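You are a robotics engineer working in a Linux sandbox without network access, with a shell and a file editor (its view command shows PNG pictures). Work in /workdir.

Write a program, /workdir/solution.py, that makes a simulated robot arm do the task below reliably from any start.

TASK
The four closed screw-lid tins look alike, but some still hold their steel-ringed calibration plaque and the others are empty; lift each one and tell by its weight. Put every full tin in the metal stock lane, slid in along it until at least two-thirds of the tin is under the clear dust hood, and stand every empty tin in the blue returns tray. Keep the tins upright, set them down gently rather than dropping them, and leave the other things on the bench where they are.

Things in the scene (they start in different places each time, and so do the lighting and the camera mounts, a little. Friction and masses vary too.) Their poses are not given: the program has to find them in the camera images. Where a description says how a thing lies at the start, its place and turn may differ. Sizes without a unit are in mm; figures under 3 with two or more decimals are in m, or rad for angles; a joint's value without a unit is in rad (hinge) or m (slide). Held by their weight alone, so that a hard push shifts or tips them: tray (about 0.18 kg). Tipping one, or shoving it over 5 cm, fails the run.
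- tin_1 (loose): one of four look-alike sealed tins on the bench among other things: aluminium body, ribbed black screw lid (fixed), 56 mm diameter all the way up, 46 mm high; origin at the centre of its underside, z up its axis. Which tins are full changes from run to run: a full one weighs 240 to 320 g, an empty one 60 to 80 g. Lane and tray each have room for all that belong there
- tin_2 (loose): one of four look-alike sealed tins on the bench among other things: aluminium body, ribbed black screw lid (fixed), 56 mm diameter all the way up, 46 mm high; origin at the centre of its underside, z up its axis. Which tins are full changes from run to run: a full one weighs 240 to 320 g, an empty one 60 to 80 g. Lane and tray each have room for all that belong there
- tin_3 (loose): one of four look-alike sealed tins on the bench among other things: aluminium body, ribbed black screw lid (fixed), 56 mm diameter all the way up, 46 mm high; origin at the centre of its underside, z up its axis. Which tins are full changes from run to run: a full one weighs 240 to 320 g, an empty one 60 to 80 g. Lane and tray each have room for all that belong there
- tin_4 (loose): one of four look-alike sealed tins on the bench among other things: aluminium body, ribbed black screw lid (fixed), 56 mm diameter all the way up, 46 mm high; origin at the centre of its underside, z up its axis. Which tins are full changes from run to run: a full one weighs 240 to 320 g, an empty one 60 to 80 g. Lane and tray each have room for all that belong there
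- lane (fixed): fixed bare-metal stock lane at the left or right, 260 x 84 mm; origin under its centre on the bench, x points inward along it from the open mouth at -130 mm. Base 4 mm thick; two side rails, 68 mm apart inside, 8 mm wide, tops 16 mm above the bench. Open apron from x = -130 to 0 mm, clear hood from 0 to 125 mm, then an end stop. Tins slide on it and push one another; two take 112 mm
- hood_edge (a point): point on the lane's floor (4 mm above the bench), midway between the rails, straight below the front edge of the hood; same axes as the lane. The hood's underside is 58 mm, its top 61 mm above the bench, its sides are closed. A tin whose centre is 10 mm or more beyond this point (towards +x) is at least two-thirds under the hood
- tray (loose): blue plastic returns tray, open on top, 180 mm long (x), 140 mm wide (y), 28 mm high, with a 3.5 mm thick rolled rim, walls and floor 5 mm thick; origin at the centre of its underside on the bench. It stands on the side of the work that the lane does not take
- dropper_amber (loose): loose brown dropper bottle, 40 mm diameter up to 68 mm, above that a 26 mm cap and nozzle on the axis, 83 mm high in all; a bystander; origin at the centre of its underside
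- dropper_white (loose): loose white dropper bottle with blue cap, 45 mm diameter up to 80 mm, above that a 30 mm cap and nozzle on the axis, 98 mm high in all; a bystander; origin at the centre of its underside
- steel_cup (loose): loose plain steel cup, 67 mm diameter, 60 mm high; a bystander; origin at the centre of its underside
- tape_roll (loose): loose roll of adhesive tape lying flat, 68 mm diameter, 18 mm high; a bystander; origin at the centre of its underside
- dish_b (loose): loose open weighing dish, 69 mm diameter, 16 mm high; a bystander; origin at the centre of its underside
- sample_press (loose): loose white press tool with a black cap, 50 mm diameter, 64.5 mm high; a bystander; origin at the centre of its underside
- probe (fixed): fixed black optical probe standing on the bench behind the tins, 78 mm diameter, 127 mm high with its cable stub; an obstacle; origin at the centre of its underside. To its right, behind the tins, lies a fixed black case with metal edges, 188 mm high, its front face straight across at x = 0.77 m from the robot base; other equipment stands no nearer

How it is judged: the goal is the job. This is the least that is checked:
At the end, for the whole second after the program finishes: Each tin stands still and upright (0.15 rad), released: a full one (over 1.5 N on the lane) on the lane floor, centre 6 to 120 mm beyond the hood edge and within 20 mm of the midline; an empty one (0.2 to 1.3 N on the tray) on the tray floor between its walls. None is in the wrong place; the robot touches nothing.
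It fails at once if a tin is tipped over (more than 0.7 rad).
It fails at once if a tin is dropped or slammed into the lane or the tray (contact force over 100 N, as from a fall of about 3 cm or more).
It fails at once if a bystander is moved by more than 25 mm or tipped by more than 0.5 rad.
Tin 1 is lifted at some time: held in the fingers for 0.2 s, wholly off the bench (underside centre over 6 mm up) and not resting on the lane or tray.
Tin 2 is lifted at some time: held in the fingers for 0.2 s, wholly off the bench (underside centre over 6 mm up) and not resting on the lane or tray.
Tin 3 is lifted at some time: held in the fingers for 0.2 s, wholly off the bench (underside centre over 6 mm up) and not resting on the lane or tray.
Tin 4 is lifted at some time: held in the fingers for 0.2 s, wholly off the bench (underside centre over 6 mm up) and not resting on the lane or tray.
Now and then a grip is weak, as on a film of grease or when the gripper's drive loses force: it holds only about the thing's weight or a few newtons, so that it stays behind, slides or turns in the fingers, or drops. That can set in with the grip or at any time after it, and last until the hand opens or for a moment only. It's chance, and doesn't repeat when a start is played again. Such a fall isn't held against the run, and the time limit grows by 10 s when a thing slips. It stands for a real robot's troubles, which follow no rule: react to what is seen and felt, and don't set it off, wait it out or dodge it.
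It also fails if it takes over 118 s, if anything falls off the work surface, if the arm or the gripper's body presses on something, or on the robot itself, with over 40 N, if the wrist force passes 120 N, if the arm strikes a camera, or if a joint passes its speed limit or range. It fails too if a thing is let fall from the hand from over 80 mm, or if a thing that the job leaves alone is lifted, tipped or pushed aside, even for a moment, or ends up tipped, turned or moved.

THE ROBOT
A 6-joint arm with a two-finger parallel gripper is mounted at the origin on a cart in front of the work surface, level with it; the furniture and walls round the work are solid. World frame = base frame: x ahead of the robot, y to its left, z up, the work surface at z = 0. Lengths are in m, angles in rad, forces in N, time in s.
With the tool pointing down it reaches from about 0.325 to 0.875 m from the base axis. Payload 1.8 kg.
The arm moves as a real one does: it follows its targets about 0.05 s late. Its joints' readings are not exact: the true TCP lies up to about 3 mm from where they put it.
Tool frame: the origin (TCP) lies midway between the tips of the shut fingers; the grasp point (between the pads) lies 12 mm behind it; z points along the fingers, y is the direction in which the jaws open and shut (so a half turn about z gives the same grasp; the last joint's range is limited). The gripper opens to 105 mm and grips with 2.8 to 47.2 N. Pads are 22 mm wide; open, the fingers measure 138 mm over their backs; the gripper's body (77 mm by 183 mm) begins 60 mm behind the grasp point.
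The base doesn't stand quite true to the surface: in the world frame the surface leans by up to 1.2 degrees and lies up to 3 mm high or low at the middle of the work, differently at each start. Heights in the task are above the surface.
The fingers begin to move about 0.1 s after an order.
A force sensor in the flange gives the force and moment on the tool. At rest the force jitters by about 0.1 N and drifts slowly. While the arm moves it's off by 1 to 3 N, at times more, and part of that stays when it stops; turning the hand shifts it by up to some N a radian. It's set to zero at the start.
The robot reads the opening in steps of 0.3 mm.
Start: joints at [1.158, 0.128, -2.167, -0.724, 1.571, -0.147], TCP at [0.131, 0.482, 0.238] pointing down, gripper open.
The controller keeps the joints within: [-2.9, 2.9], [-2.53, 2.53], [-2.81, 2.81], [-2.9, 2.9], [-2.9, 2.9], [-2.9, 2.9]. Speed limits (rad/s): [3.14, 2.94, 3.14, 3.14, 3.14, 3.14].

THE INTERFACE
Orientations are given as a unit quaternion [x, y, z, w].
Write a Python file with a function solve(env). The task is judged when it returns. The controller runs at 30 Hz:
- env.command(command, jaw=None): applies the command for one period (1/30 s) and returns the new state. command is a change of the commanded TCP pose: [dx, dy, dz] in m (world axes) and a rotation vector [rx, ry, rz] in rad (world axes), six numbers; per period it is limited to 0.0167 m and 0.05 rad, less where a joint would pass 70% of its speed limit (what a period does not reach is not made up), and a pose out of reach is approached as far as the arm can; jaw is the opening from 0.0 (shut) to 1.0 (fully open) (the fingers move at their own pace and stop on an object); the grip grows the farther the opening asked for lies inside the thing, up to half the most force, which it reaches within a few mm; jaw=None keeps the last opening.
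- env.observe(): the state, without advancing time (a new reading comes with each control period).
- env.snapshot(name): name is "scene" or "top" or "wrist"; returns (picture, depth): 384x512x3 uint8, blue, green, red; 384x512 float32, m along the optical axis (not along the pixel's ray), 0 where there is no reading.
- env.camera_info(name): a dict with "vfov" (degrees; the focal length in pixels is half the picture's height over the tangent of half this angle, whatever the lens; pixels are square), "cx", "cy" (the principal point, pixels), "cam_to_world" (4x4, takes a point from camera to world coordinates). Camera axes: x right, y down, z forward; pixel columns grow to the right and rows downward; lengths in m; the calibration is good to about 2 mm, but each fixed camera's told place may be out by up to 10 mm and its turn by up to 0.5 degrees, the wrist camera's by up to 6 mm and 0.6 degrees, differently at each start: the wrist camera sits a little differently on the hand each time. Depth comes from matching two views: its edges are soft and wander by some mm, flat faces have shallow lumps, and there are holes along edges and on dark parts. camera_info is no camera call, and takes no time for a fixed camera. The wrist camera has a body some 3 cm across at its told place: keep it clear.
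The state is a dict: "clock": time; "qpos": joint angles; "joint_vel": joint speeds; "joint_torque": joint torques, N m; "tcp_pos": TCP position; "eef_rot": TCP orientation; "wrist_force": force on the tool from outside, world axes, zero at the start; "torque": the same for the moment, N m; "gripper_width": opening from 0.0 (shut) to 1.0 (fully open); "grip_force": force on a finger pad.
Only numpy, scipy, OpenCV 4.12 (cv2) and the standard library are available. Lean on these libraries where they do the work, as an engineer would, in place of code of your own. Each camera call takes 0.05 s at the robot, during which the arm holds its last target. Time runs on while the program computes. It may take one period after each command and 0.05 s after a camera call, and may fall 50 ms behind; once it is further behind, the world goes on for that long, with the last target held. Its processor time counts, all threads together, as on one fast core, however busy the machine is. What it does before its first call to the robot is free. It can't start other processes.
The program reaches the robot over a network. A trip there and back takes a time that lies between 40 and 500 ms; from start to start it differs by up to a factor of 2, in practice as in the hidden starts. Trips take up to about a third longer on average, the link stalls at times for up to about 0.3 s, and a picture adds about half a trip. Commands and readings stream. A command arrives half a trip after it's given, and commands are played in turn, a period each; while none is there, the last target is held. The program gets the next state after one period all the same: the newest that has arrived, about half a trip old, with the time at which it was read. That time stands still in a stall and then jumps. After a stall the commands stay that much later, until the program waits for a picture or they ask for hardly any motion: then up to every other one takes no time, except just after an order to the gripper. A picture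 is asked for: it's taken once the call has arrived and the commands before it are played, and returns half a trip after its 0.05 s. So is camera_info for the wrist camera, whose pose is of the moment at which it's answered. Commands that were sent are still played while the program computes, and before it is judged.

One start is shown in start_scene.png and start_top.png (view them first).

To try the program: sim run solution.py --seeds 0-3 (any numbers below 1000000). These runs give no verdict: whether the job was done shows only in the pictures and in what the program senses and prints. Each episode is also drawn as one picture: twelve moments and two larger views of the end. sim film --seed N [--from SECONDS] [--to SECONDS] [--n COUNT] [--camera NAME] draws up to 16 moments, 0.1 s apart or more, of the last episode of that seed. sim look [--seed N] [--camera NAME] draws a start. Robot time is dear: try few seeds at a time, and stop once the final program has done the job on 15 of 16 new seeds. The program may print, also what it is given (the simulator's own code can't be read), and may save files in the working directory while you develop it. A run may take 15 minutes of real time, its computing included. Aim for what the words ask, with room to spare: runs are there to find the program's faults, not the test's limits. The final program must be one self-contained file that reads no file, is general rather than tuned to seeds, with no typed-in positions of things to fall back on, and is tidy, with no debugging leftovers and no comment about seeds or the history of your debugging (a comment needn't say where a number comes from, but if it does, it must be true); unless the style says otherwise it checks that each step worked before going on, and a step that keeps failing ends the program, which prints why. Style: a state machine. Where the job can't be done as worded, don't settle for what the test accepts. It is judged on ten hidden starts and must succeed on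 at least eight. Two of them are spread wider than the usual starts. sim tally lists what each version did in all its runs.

View /workdir/start_scene.png

View /workdir/start_top.png

```bash
cd /workdir; ls -la; sim --help; sim run --help; sim look --help; sim film --help; nproc; python3 -c "import numpy, scipy, cv2; print(numpy.__version__, scipy.__version__, cv2.__version__)"
```

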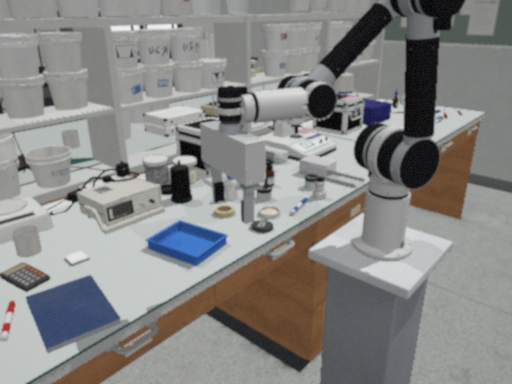

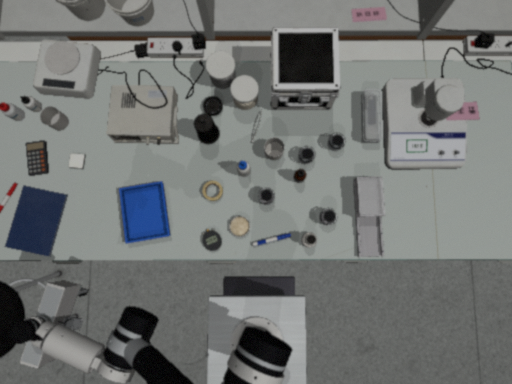

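```text
total 564
drwxr-xr-x  3 agent agent   4096 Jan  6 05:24 .
drwxr-xr-x 23 root  root    4096 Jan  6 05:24 ..
drwxr-xr-x  2 agent agent   4096 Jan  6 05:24 pics
-rw-r--r--  1 agent agent 297424 Jan  1  1970 start_scene.png
-rw-r--r--  1 agent agent 265498 Jan  1  1970 start_top.png
usage: sim [-h] {run,look,film,tally} ...

positional arguments:
  {run,look,film,tally}

options:
  -h, --help            show this help message and exit
usage: sim run [-h] [--seeds SEEDS] [--film] program

positional arguments:
  program

options:
  -h, --help     show this help message and exit
  --seeds SEEDS
  --film
usage: sim look [-h] [--seed SEED] [--camera CAMERA]

options:
  -h, --help       show this help message and exit
  --seed SEED
  --camera CAMERA
usage: sim film [-h] [--seed SEED] [--from START] [--to STOP] [--n N]
                [--camera CAMERA]

options:
  -h, --help       show this help message and exit
  --seed SEED
  --from START
  --to STOP
  --n N
  --camera CAMERA
4
2.3.5 1.16.1 4.12.0
```

```bash
cd /workdir; ls pics; for s in 1 2 3 4 5 6; do sim look --seed $s --camera top; done; sim look --seed 1 --camera wrist; ls pics; sim tally
```

```text
picture: /workdir/pics/look_1.png
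picture: /workdir/pics/look_2.png
picture: /workdir/pics/look_3.png
picture: /workdir/pics/look_4.png
picture: /workdir/pics/look_5.png
picture: /workdir/pics/look_6.png
picture: /workdir/pics/look_7.png
look_1.png
look_2.png
look_3.png
look_4.png
look_5.png
look_6.png
look_7.png
no runs yet
```

```bash
cd /workdir; python3 -c "
import cv2,numpy as np
ims=[cv2.imread(f'pics/look_{i}.png') for i in range(1,8)]
print([i.shape for i in ims])
cv2.imwrite('m.png',np.vstack([np.hstack(ims[0:3]),np.hstack(ims[3:6])]))
"
```

View /workdir/m.png

View /workdir/pics/look_7.png

```text
[(384, 512, 3), (384, 512, 3), (384, 512, 3), (384, 512, 3), (384, 512, 3), (384, 512, 3), (384, 512, 3)]
```

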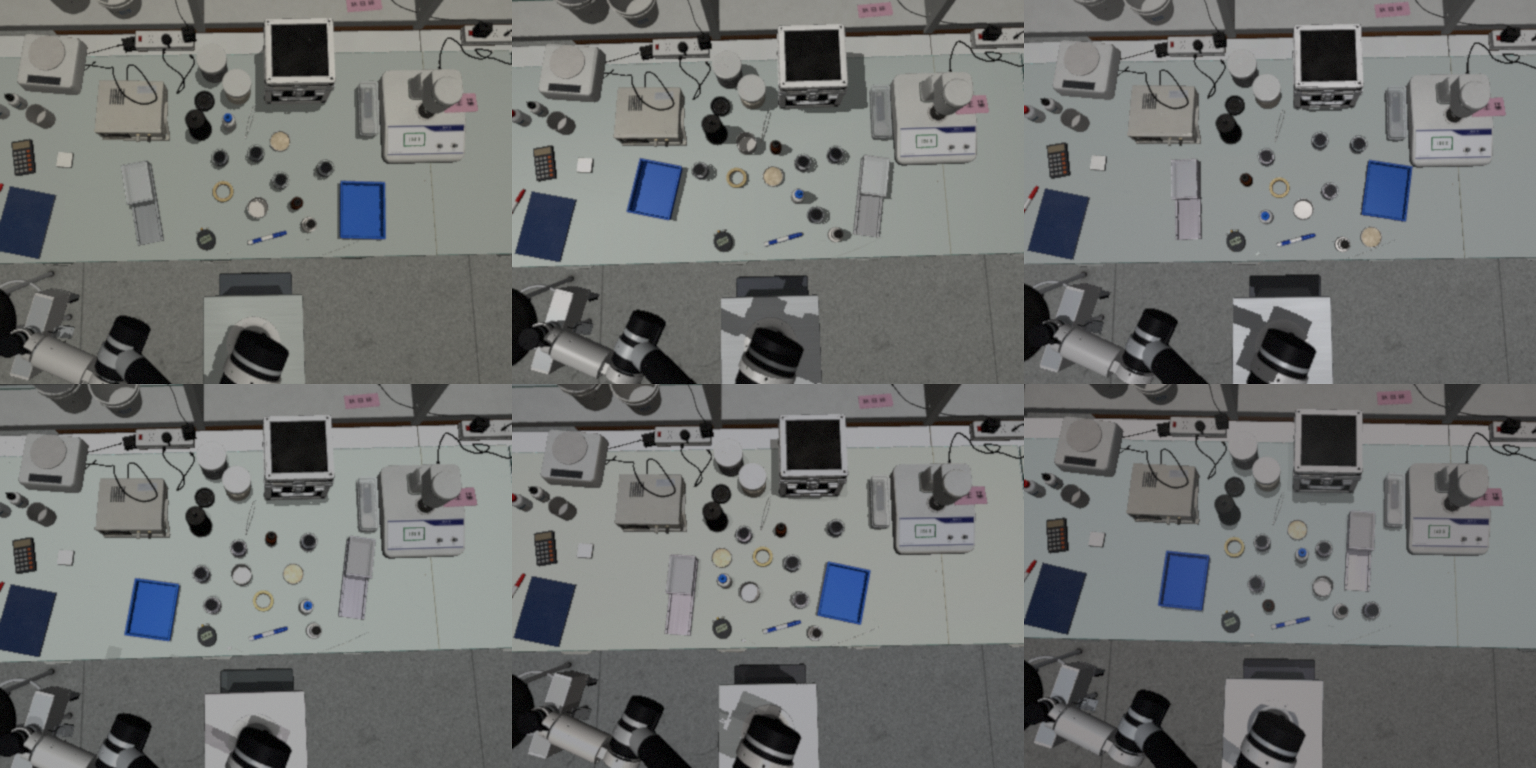

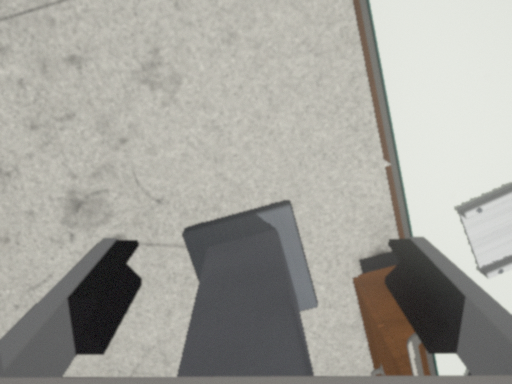

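```bash
cd /workdir; mkdir -p dev data; cat > dev/p0.py <<'E'
import numpy as np, pickle, time
def solve(env):
    d={}
    s=env.observe(); print(s)
    for n in ['top','scene','wrist']:
        d[n]=(env.snapshot(n),env.camera_info(n)); print(n,d[n][1],env.observe()['clock'])
    d['top2']=env.snapshot('top')
    d['s']=s
    print([a for a in dir(env) if not a.startswith('_')])
    pickle.dump(d,open('data/p0_%d.pkl'%int(time.time()*10%1e7),'wb'))
E
sim run dev/p0.py --seeds 1-2; ls data
```

```text
seed 1: ran (3.35 s)
  peaks (forces smoothed over 0.04 s; joint_speed as a share of its limit): {'wrist_N': 0.01, 'joint_speed': 0.0}
  printed:
    {'clock': 0.0, 'qpos': array([ 1.15831494,  0.12880669, -2.16789372, -0.72375748,  1.57081635,
           -0.14668805]), 'joint_vel': array([-1.25198565e-04, -9.50728438e-06, -3.94060386e-04, -1.53454029e-04,
            1.13339643e-03,  8.07055695e-04]), 'joint_torque': array([ -0.244375  , -25.09368885,  19.36444176,  -3.33938624,
             0.03137778,   0.04963738]), 'tcp_pos': array([0.13108592, 0.48192497, 0.23758546]), 'eef_rot': array([ 7.94566990e-01,  6.07175549e-01, -9.43754834e-04,  5.11280386e-04]), 'wrist_force': array([0., 0., 0.]), 'torque': array([0.01489529, 0.00992962, 0.00561271]), 'grip_force': 0.0, 'gripper_width': 1.0003796507213363}
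    top {'vfov': 50.74453854332519, 'cx': 262.642578461113, 'cy': 188.6942707310084, 'cam_to_world': array([[-0.01898057, -0.99366889,  0.11073337,  0.33970999],
           [-0.99981522,  0.01852663, -0.00512695, -0.01984759],
           [ 0.00304297, -0.11081022, -0.99383693,  1.33450124],
           [ 0.        ,  0.        ,  0.        ,  1.        ]])} 0.3083
    scene {'vfov': 48.05736762454321, 'cx': 257.0503043052525, 'cy': 184.9674130729704, 'cam_to_world': array([[-0.74116807, -0.27031832,  0.61448994, -0.43417695],
           [-0.67128484,  0.28912549, -0.68248305,  1.06195336],
           [ 0.00682297, -0.91833243, -0.39575117,  0.64734537],
           [ 0.        ,  0.        ,  0.        ,  1.        ]])} 0.725
    wrist {'vfov': 52.19355372899979, 'cx': 255.41556251980342, 'cy': 185.43018898741994, 'cam_to_world': array([[ 9.64998322e-01, -2.52087008e-01, -7.23213574e-02,
             1.43536410e-01],
           [-2.62255293e-01, -9.28242254e-01, -2.63796283e-01,
             5.55475465e-01],
           [-6.32123999e-04,  2.73529629e-01, -9.61863370e-01,
             3.90820823e-01],
           [ 0.00000000e+00,  0.00000000e+00,  0.00000000e+00,
             1.00000000e+00]])} 1.4667
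    ['IKError', 'camera_info', 'command', 'observe', 'snapshot']
seed 2: ran (2.68 s)
  peaks (forces smoothed over 0.04 s; joint_speed as a share of its limit): {'wrist_N': 0.01, 'joint_speed': 0.0}
  printed:
    {'clock': 0.0, 'qpos': array([ 1.15833489,  0.12882693, -2.16786379, -0.72373621,  1.5707844 ,
           -0.14666931]), 'joint_vel': array([-0.00012095, -0.00031078,  0.0002295 ,  0.00055954,  0.00055946,
           -0.00022057]), 'joint_torque': array([ 8.27371351e-02, -2.58388829e+01,  1.90542740e+01, -3.33026061e+00,
           -1.24242070e-02, -3.84667747e-02]), 'tcp_pos': array([0.13108563, 0.48193165, 0.23758441]), 'eef_rot': array([ 7.94566607e-01,  6.07176040e-01, -9.41068533e-04,  5.28074638e-04]), 'wrist_force': array([0., 0., 0.]), 'torque': array([-0.00022866,  0.00216396,  0.00163183]), 'grip_force': 0.0, 'gripper_width': 1.0003796507213363}
    top {'vfov': 50.74453854332519, 'cx': 262.642578461113, 'cy': 188.6942707310084, 'cam_to_world': array([[-0.02973174, -0.98784568,  0.15256779,  0.30261352],
           [-0.99931224,  0.03276003,  0.01737297, -0.04967583],
           [-0.02215994, -0.15194633, -0.9881403 ,  1.36353682],
           [ 0.        ,  0.        ,  0.        ,  1.        ]])} 0.2083
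    scene {'vfov': 48.05736762454321, 'cx': 257.0503043052525, 'cy': 184.9674130729704, 'cam_to_world': array([[-0.74605731, -0.257201  ,  0.61420366, -0.47089262],
           [-0.66577853,  0.30436372, -0.68125008,  1.03568734],
           [-0.01172311, -0.91717521, -0.39831168,  0.64956394],
           [ 0.        ,  0.        ,  0.        ,  1.        ]])} 0.5083
    wrist {'vfov': 52.19355372899979, 'cx': 255.41556251980342, 'cy': 185.43018898741994, 'cam_to_world': array([[ 9.64995223e-01, -2.52098854e-01, -7.23214097e-02,
             1.43540863e-01],
           [-2.62266706e-01, -9.28237581e-01, -2.63801379e-01,
             5.55476925e-01],
           [-6.27425149e-04,  2.73534568e-01, -9.61861968e-01,
             3.90819289e-01],
           [ 0.00000000e+00,  0.00000000e+00,  0.00000000e+00,
             1.00000000e+00]])} 0.9833
    ['IKError', 'camera_info', 'command', 'observe', 'snapshot']
2 run
p0_2132269.pkl
p0_2132274.pkl
```

```bash
cd /workdir; cat > dev/util.py <<'E'
import numpy as np, cv2, pickle
def cloud(depth,info):
    f=192/np.tan(np.radians(info['vfov']/2))
    v,u=np.mgrid[:384,:512]
    p=np.stack([(u-info['cx'])/f*depth,(v-info['cy'])/f*depth,depth],-1)
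    T=info['cam_to_world']
    return p@T[:3,:3].T+T[:3,3]
def hcol(h,valid,lo=-0.01,hi=0.11):
    c=cv2.applyColorMap(np.uint8(np.clip((h-lo)/(hi-lo),0,1)*255),cv2.COLORMAP_TURBO); c[~valid]=0; return c
E
cat > dev/v0.py <<'E'
import sys,glob; sys.path.insert(0,'dev')
from util import *
rows=[]
for f in sorted(glob.glob('data/p0_*')):
    d=pickle.load(open(f,'rb'))
    (im,dep),info=d['top']
    P=cloud(dep,info)
    m=(dep>0)&(P[...,0]>.3)&(P[...,0]<.8)&(abs(P[...,1])<.55)&(abs(P[...,2])<.03)
    Q=P[m]
    for t in [.03,.01,.005,.004]:
        A=np.c_[Q[:,:2],np.ones(len(Q))]; c=np.linalg.lstsq(A,Q[:,2],rcond=None)[0]; r=Q[:,2]-A@c; Q=Q[abs(r)<t]
    print(c,r.std(), np.std((dep-d['top2'][1])[m&(d['top2'][1]>0)]))
    h=P[...,2]-P[...,0]*c[0]-P[...,1]*c[1]-c[2]
    sl=np.s_[90:270,100:410]
    rows.append(np.hstack([cv2.resize(x[sl],None,fx=3,fy=3,interpolation=cv2.INTER_NEAREST) for x in (im,hcol(h,dep>0))]))
cv2.imwrite('m.png',np.vstack(rows))
from scipy.spatial.transform import Rotation as R
s=d['s'];T=np.eye(4);T[:3,:3]=R.from_quat(s['eef_rot']).as_matrix();T[:3,3]=s['tcp_pos']
print(T);print(np.linalg.inv(T)@d['wrist'][1]['cam_to_world'])
E
python3 dev/v0.py
```

View /workdir/m.png

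```text
[0.00600866 0.01732872 0.00485886] 0.002574146955838344 0.004615558
[-0.02007698  0.00429859  0.00675106] 0.0025585005394807474 0.004580977
[[ 2.62673925e-01  9.64884261e-01 -8.78878976e-04  1.31085922e-01]
 [ 9.64882331e-01 -2.62675183e-01 -1.95854275e-03  4.81924969e-01]
 [-2.12062677e-03 -3.33556684e-04 -9.99997696e-01  2.37585457e-01]
 [ 0.00000000e+00  0.00000000e+00  0.00000000e+00  1.00000000e+00]]
[[ 4.35738229e-04 -9.62441288e-01 -2.71489554e-01  7.39130371e-02]
 [ 9.99999861e-01  5.00179738e-04 -1.68166555e-04 -7.35772347e-03]
 [ 2.97644010e-04 -2.71489443e-01  9.62441372e-01 -1.53390007e-01]
 [ 0.00000000e+00  0.00000000e+00  0.00000000e+00  1.00000000e+00]]
```

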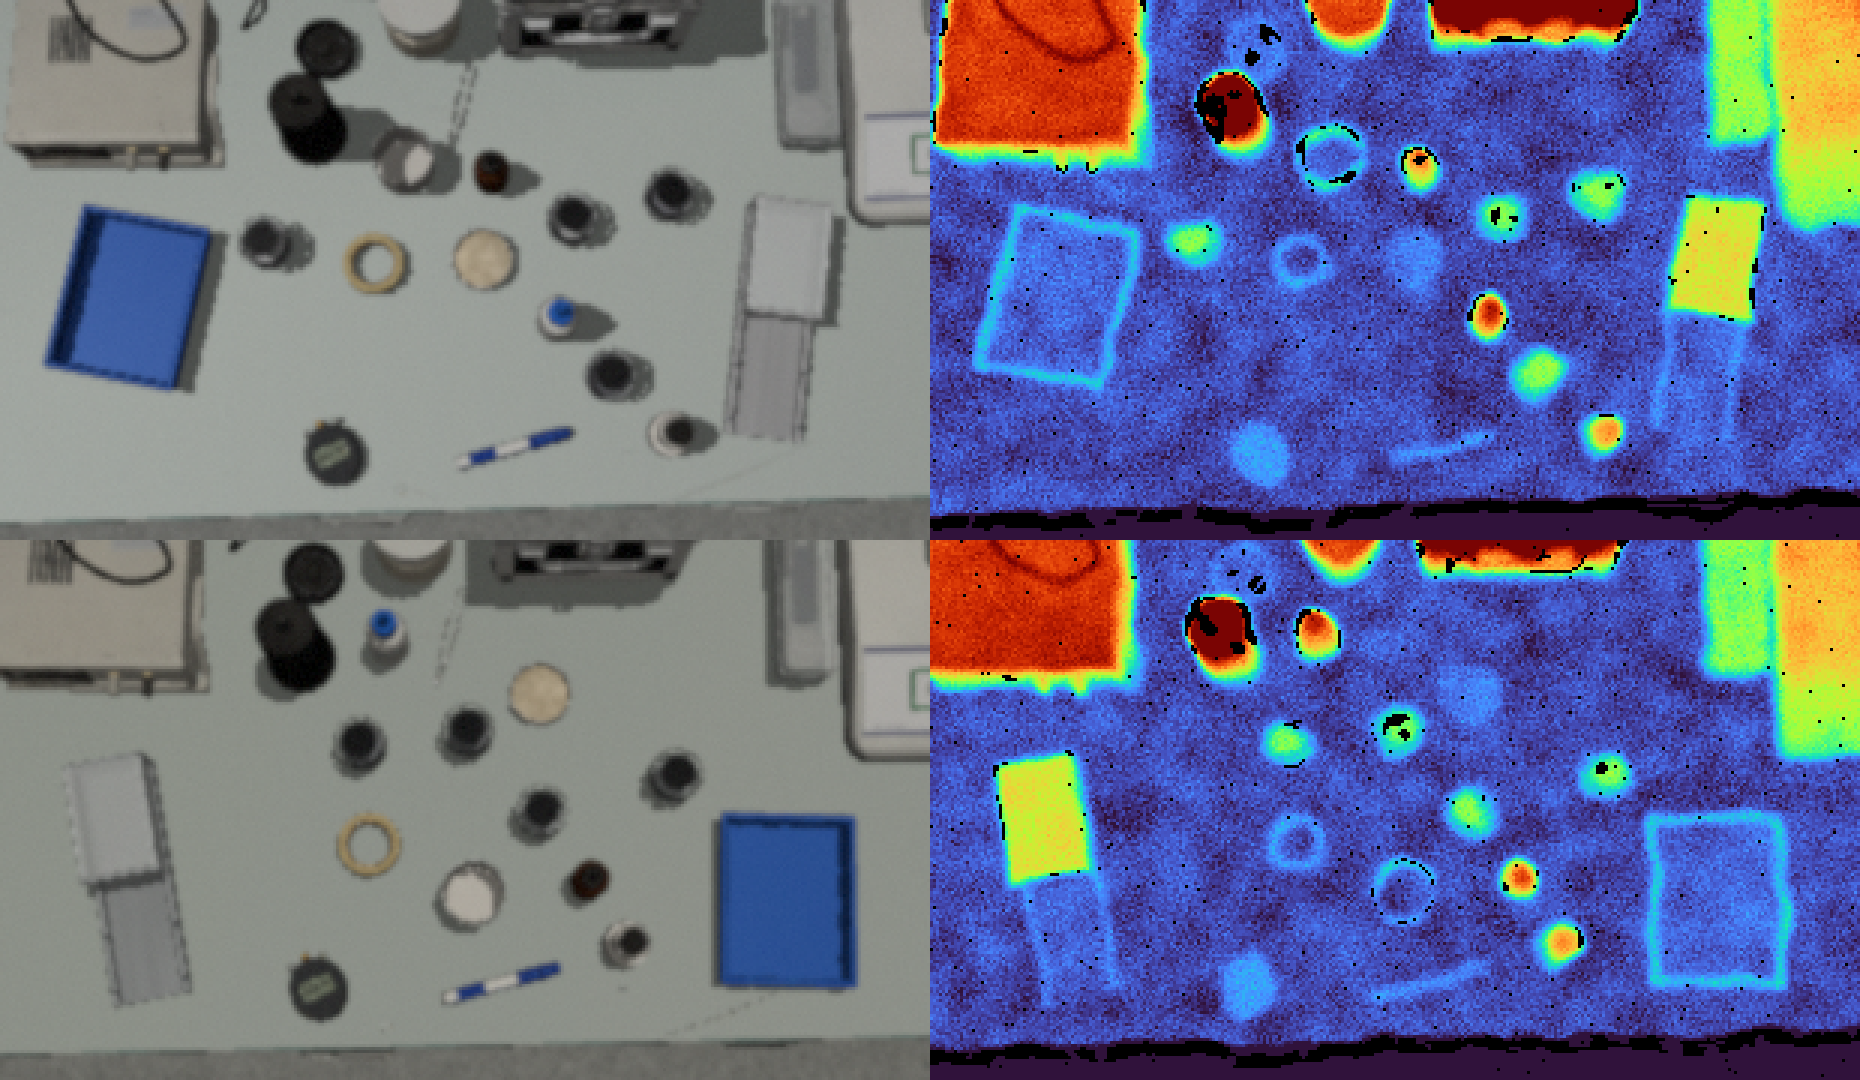

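```bash
cd /workdir; cat > dev/v1.py <<'E'
import sys,glob; sys.path.insert(0,'dev')
from util import *
f=sorted(glob.glob('data/p0_*'))
for g in f:
  d=pickle.load(open(g,'rb'))
  (im,dep),info=d['top']; P=cloud(cv2.medianBlur(dep,5),info); print(g,info['cam_to_world'][:3,3])
  for u,v in [(359,743),(466,730),(540,808),(678,773),(115,820),(150,950),(790,900)]:
    print(P[90+(v-540)//3,100+u//3].round(3))
E
python3 dev/v1.py
```

```text
data/p0_2132269.pkl [ 0.30261352 -0.04967583  1.36353682]
[0.627 0.121 0.007]
[ 0.637 -0.003  0.008]
[ 0.544 -0.086  0.005]
[ 0.581 -0.245  0.002]
[0.544 0.396 0.02 ]
[0.397 0.355 0.013]
[ 0.429 -0.359  0.006]
data/p0_2132274.pkl [ 0.33970999 -0.01984759  1.33450124]
[0.59  0.113 0.04 ]
[ 0.601 -0.004  0.04 ]
[ 0.514 -0.083  0.042]
[ 0.551 -0.233  0.041]
[0.507 0.369 0.058]
[0.372 0.344 0.005]
[ 0.411 -0.356  0.001]
```

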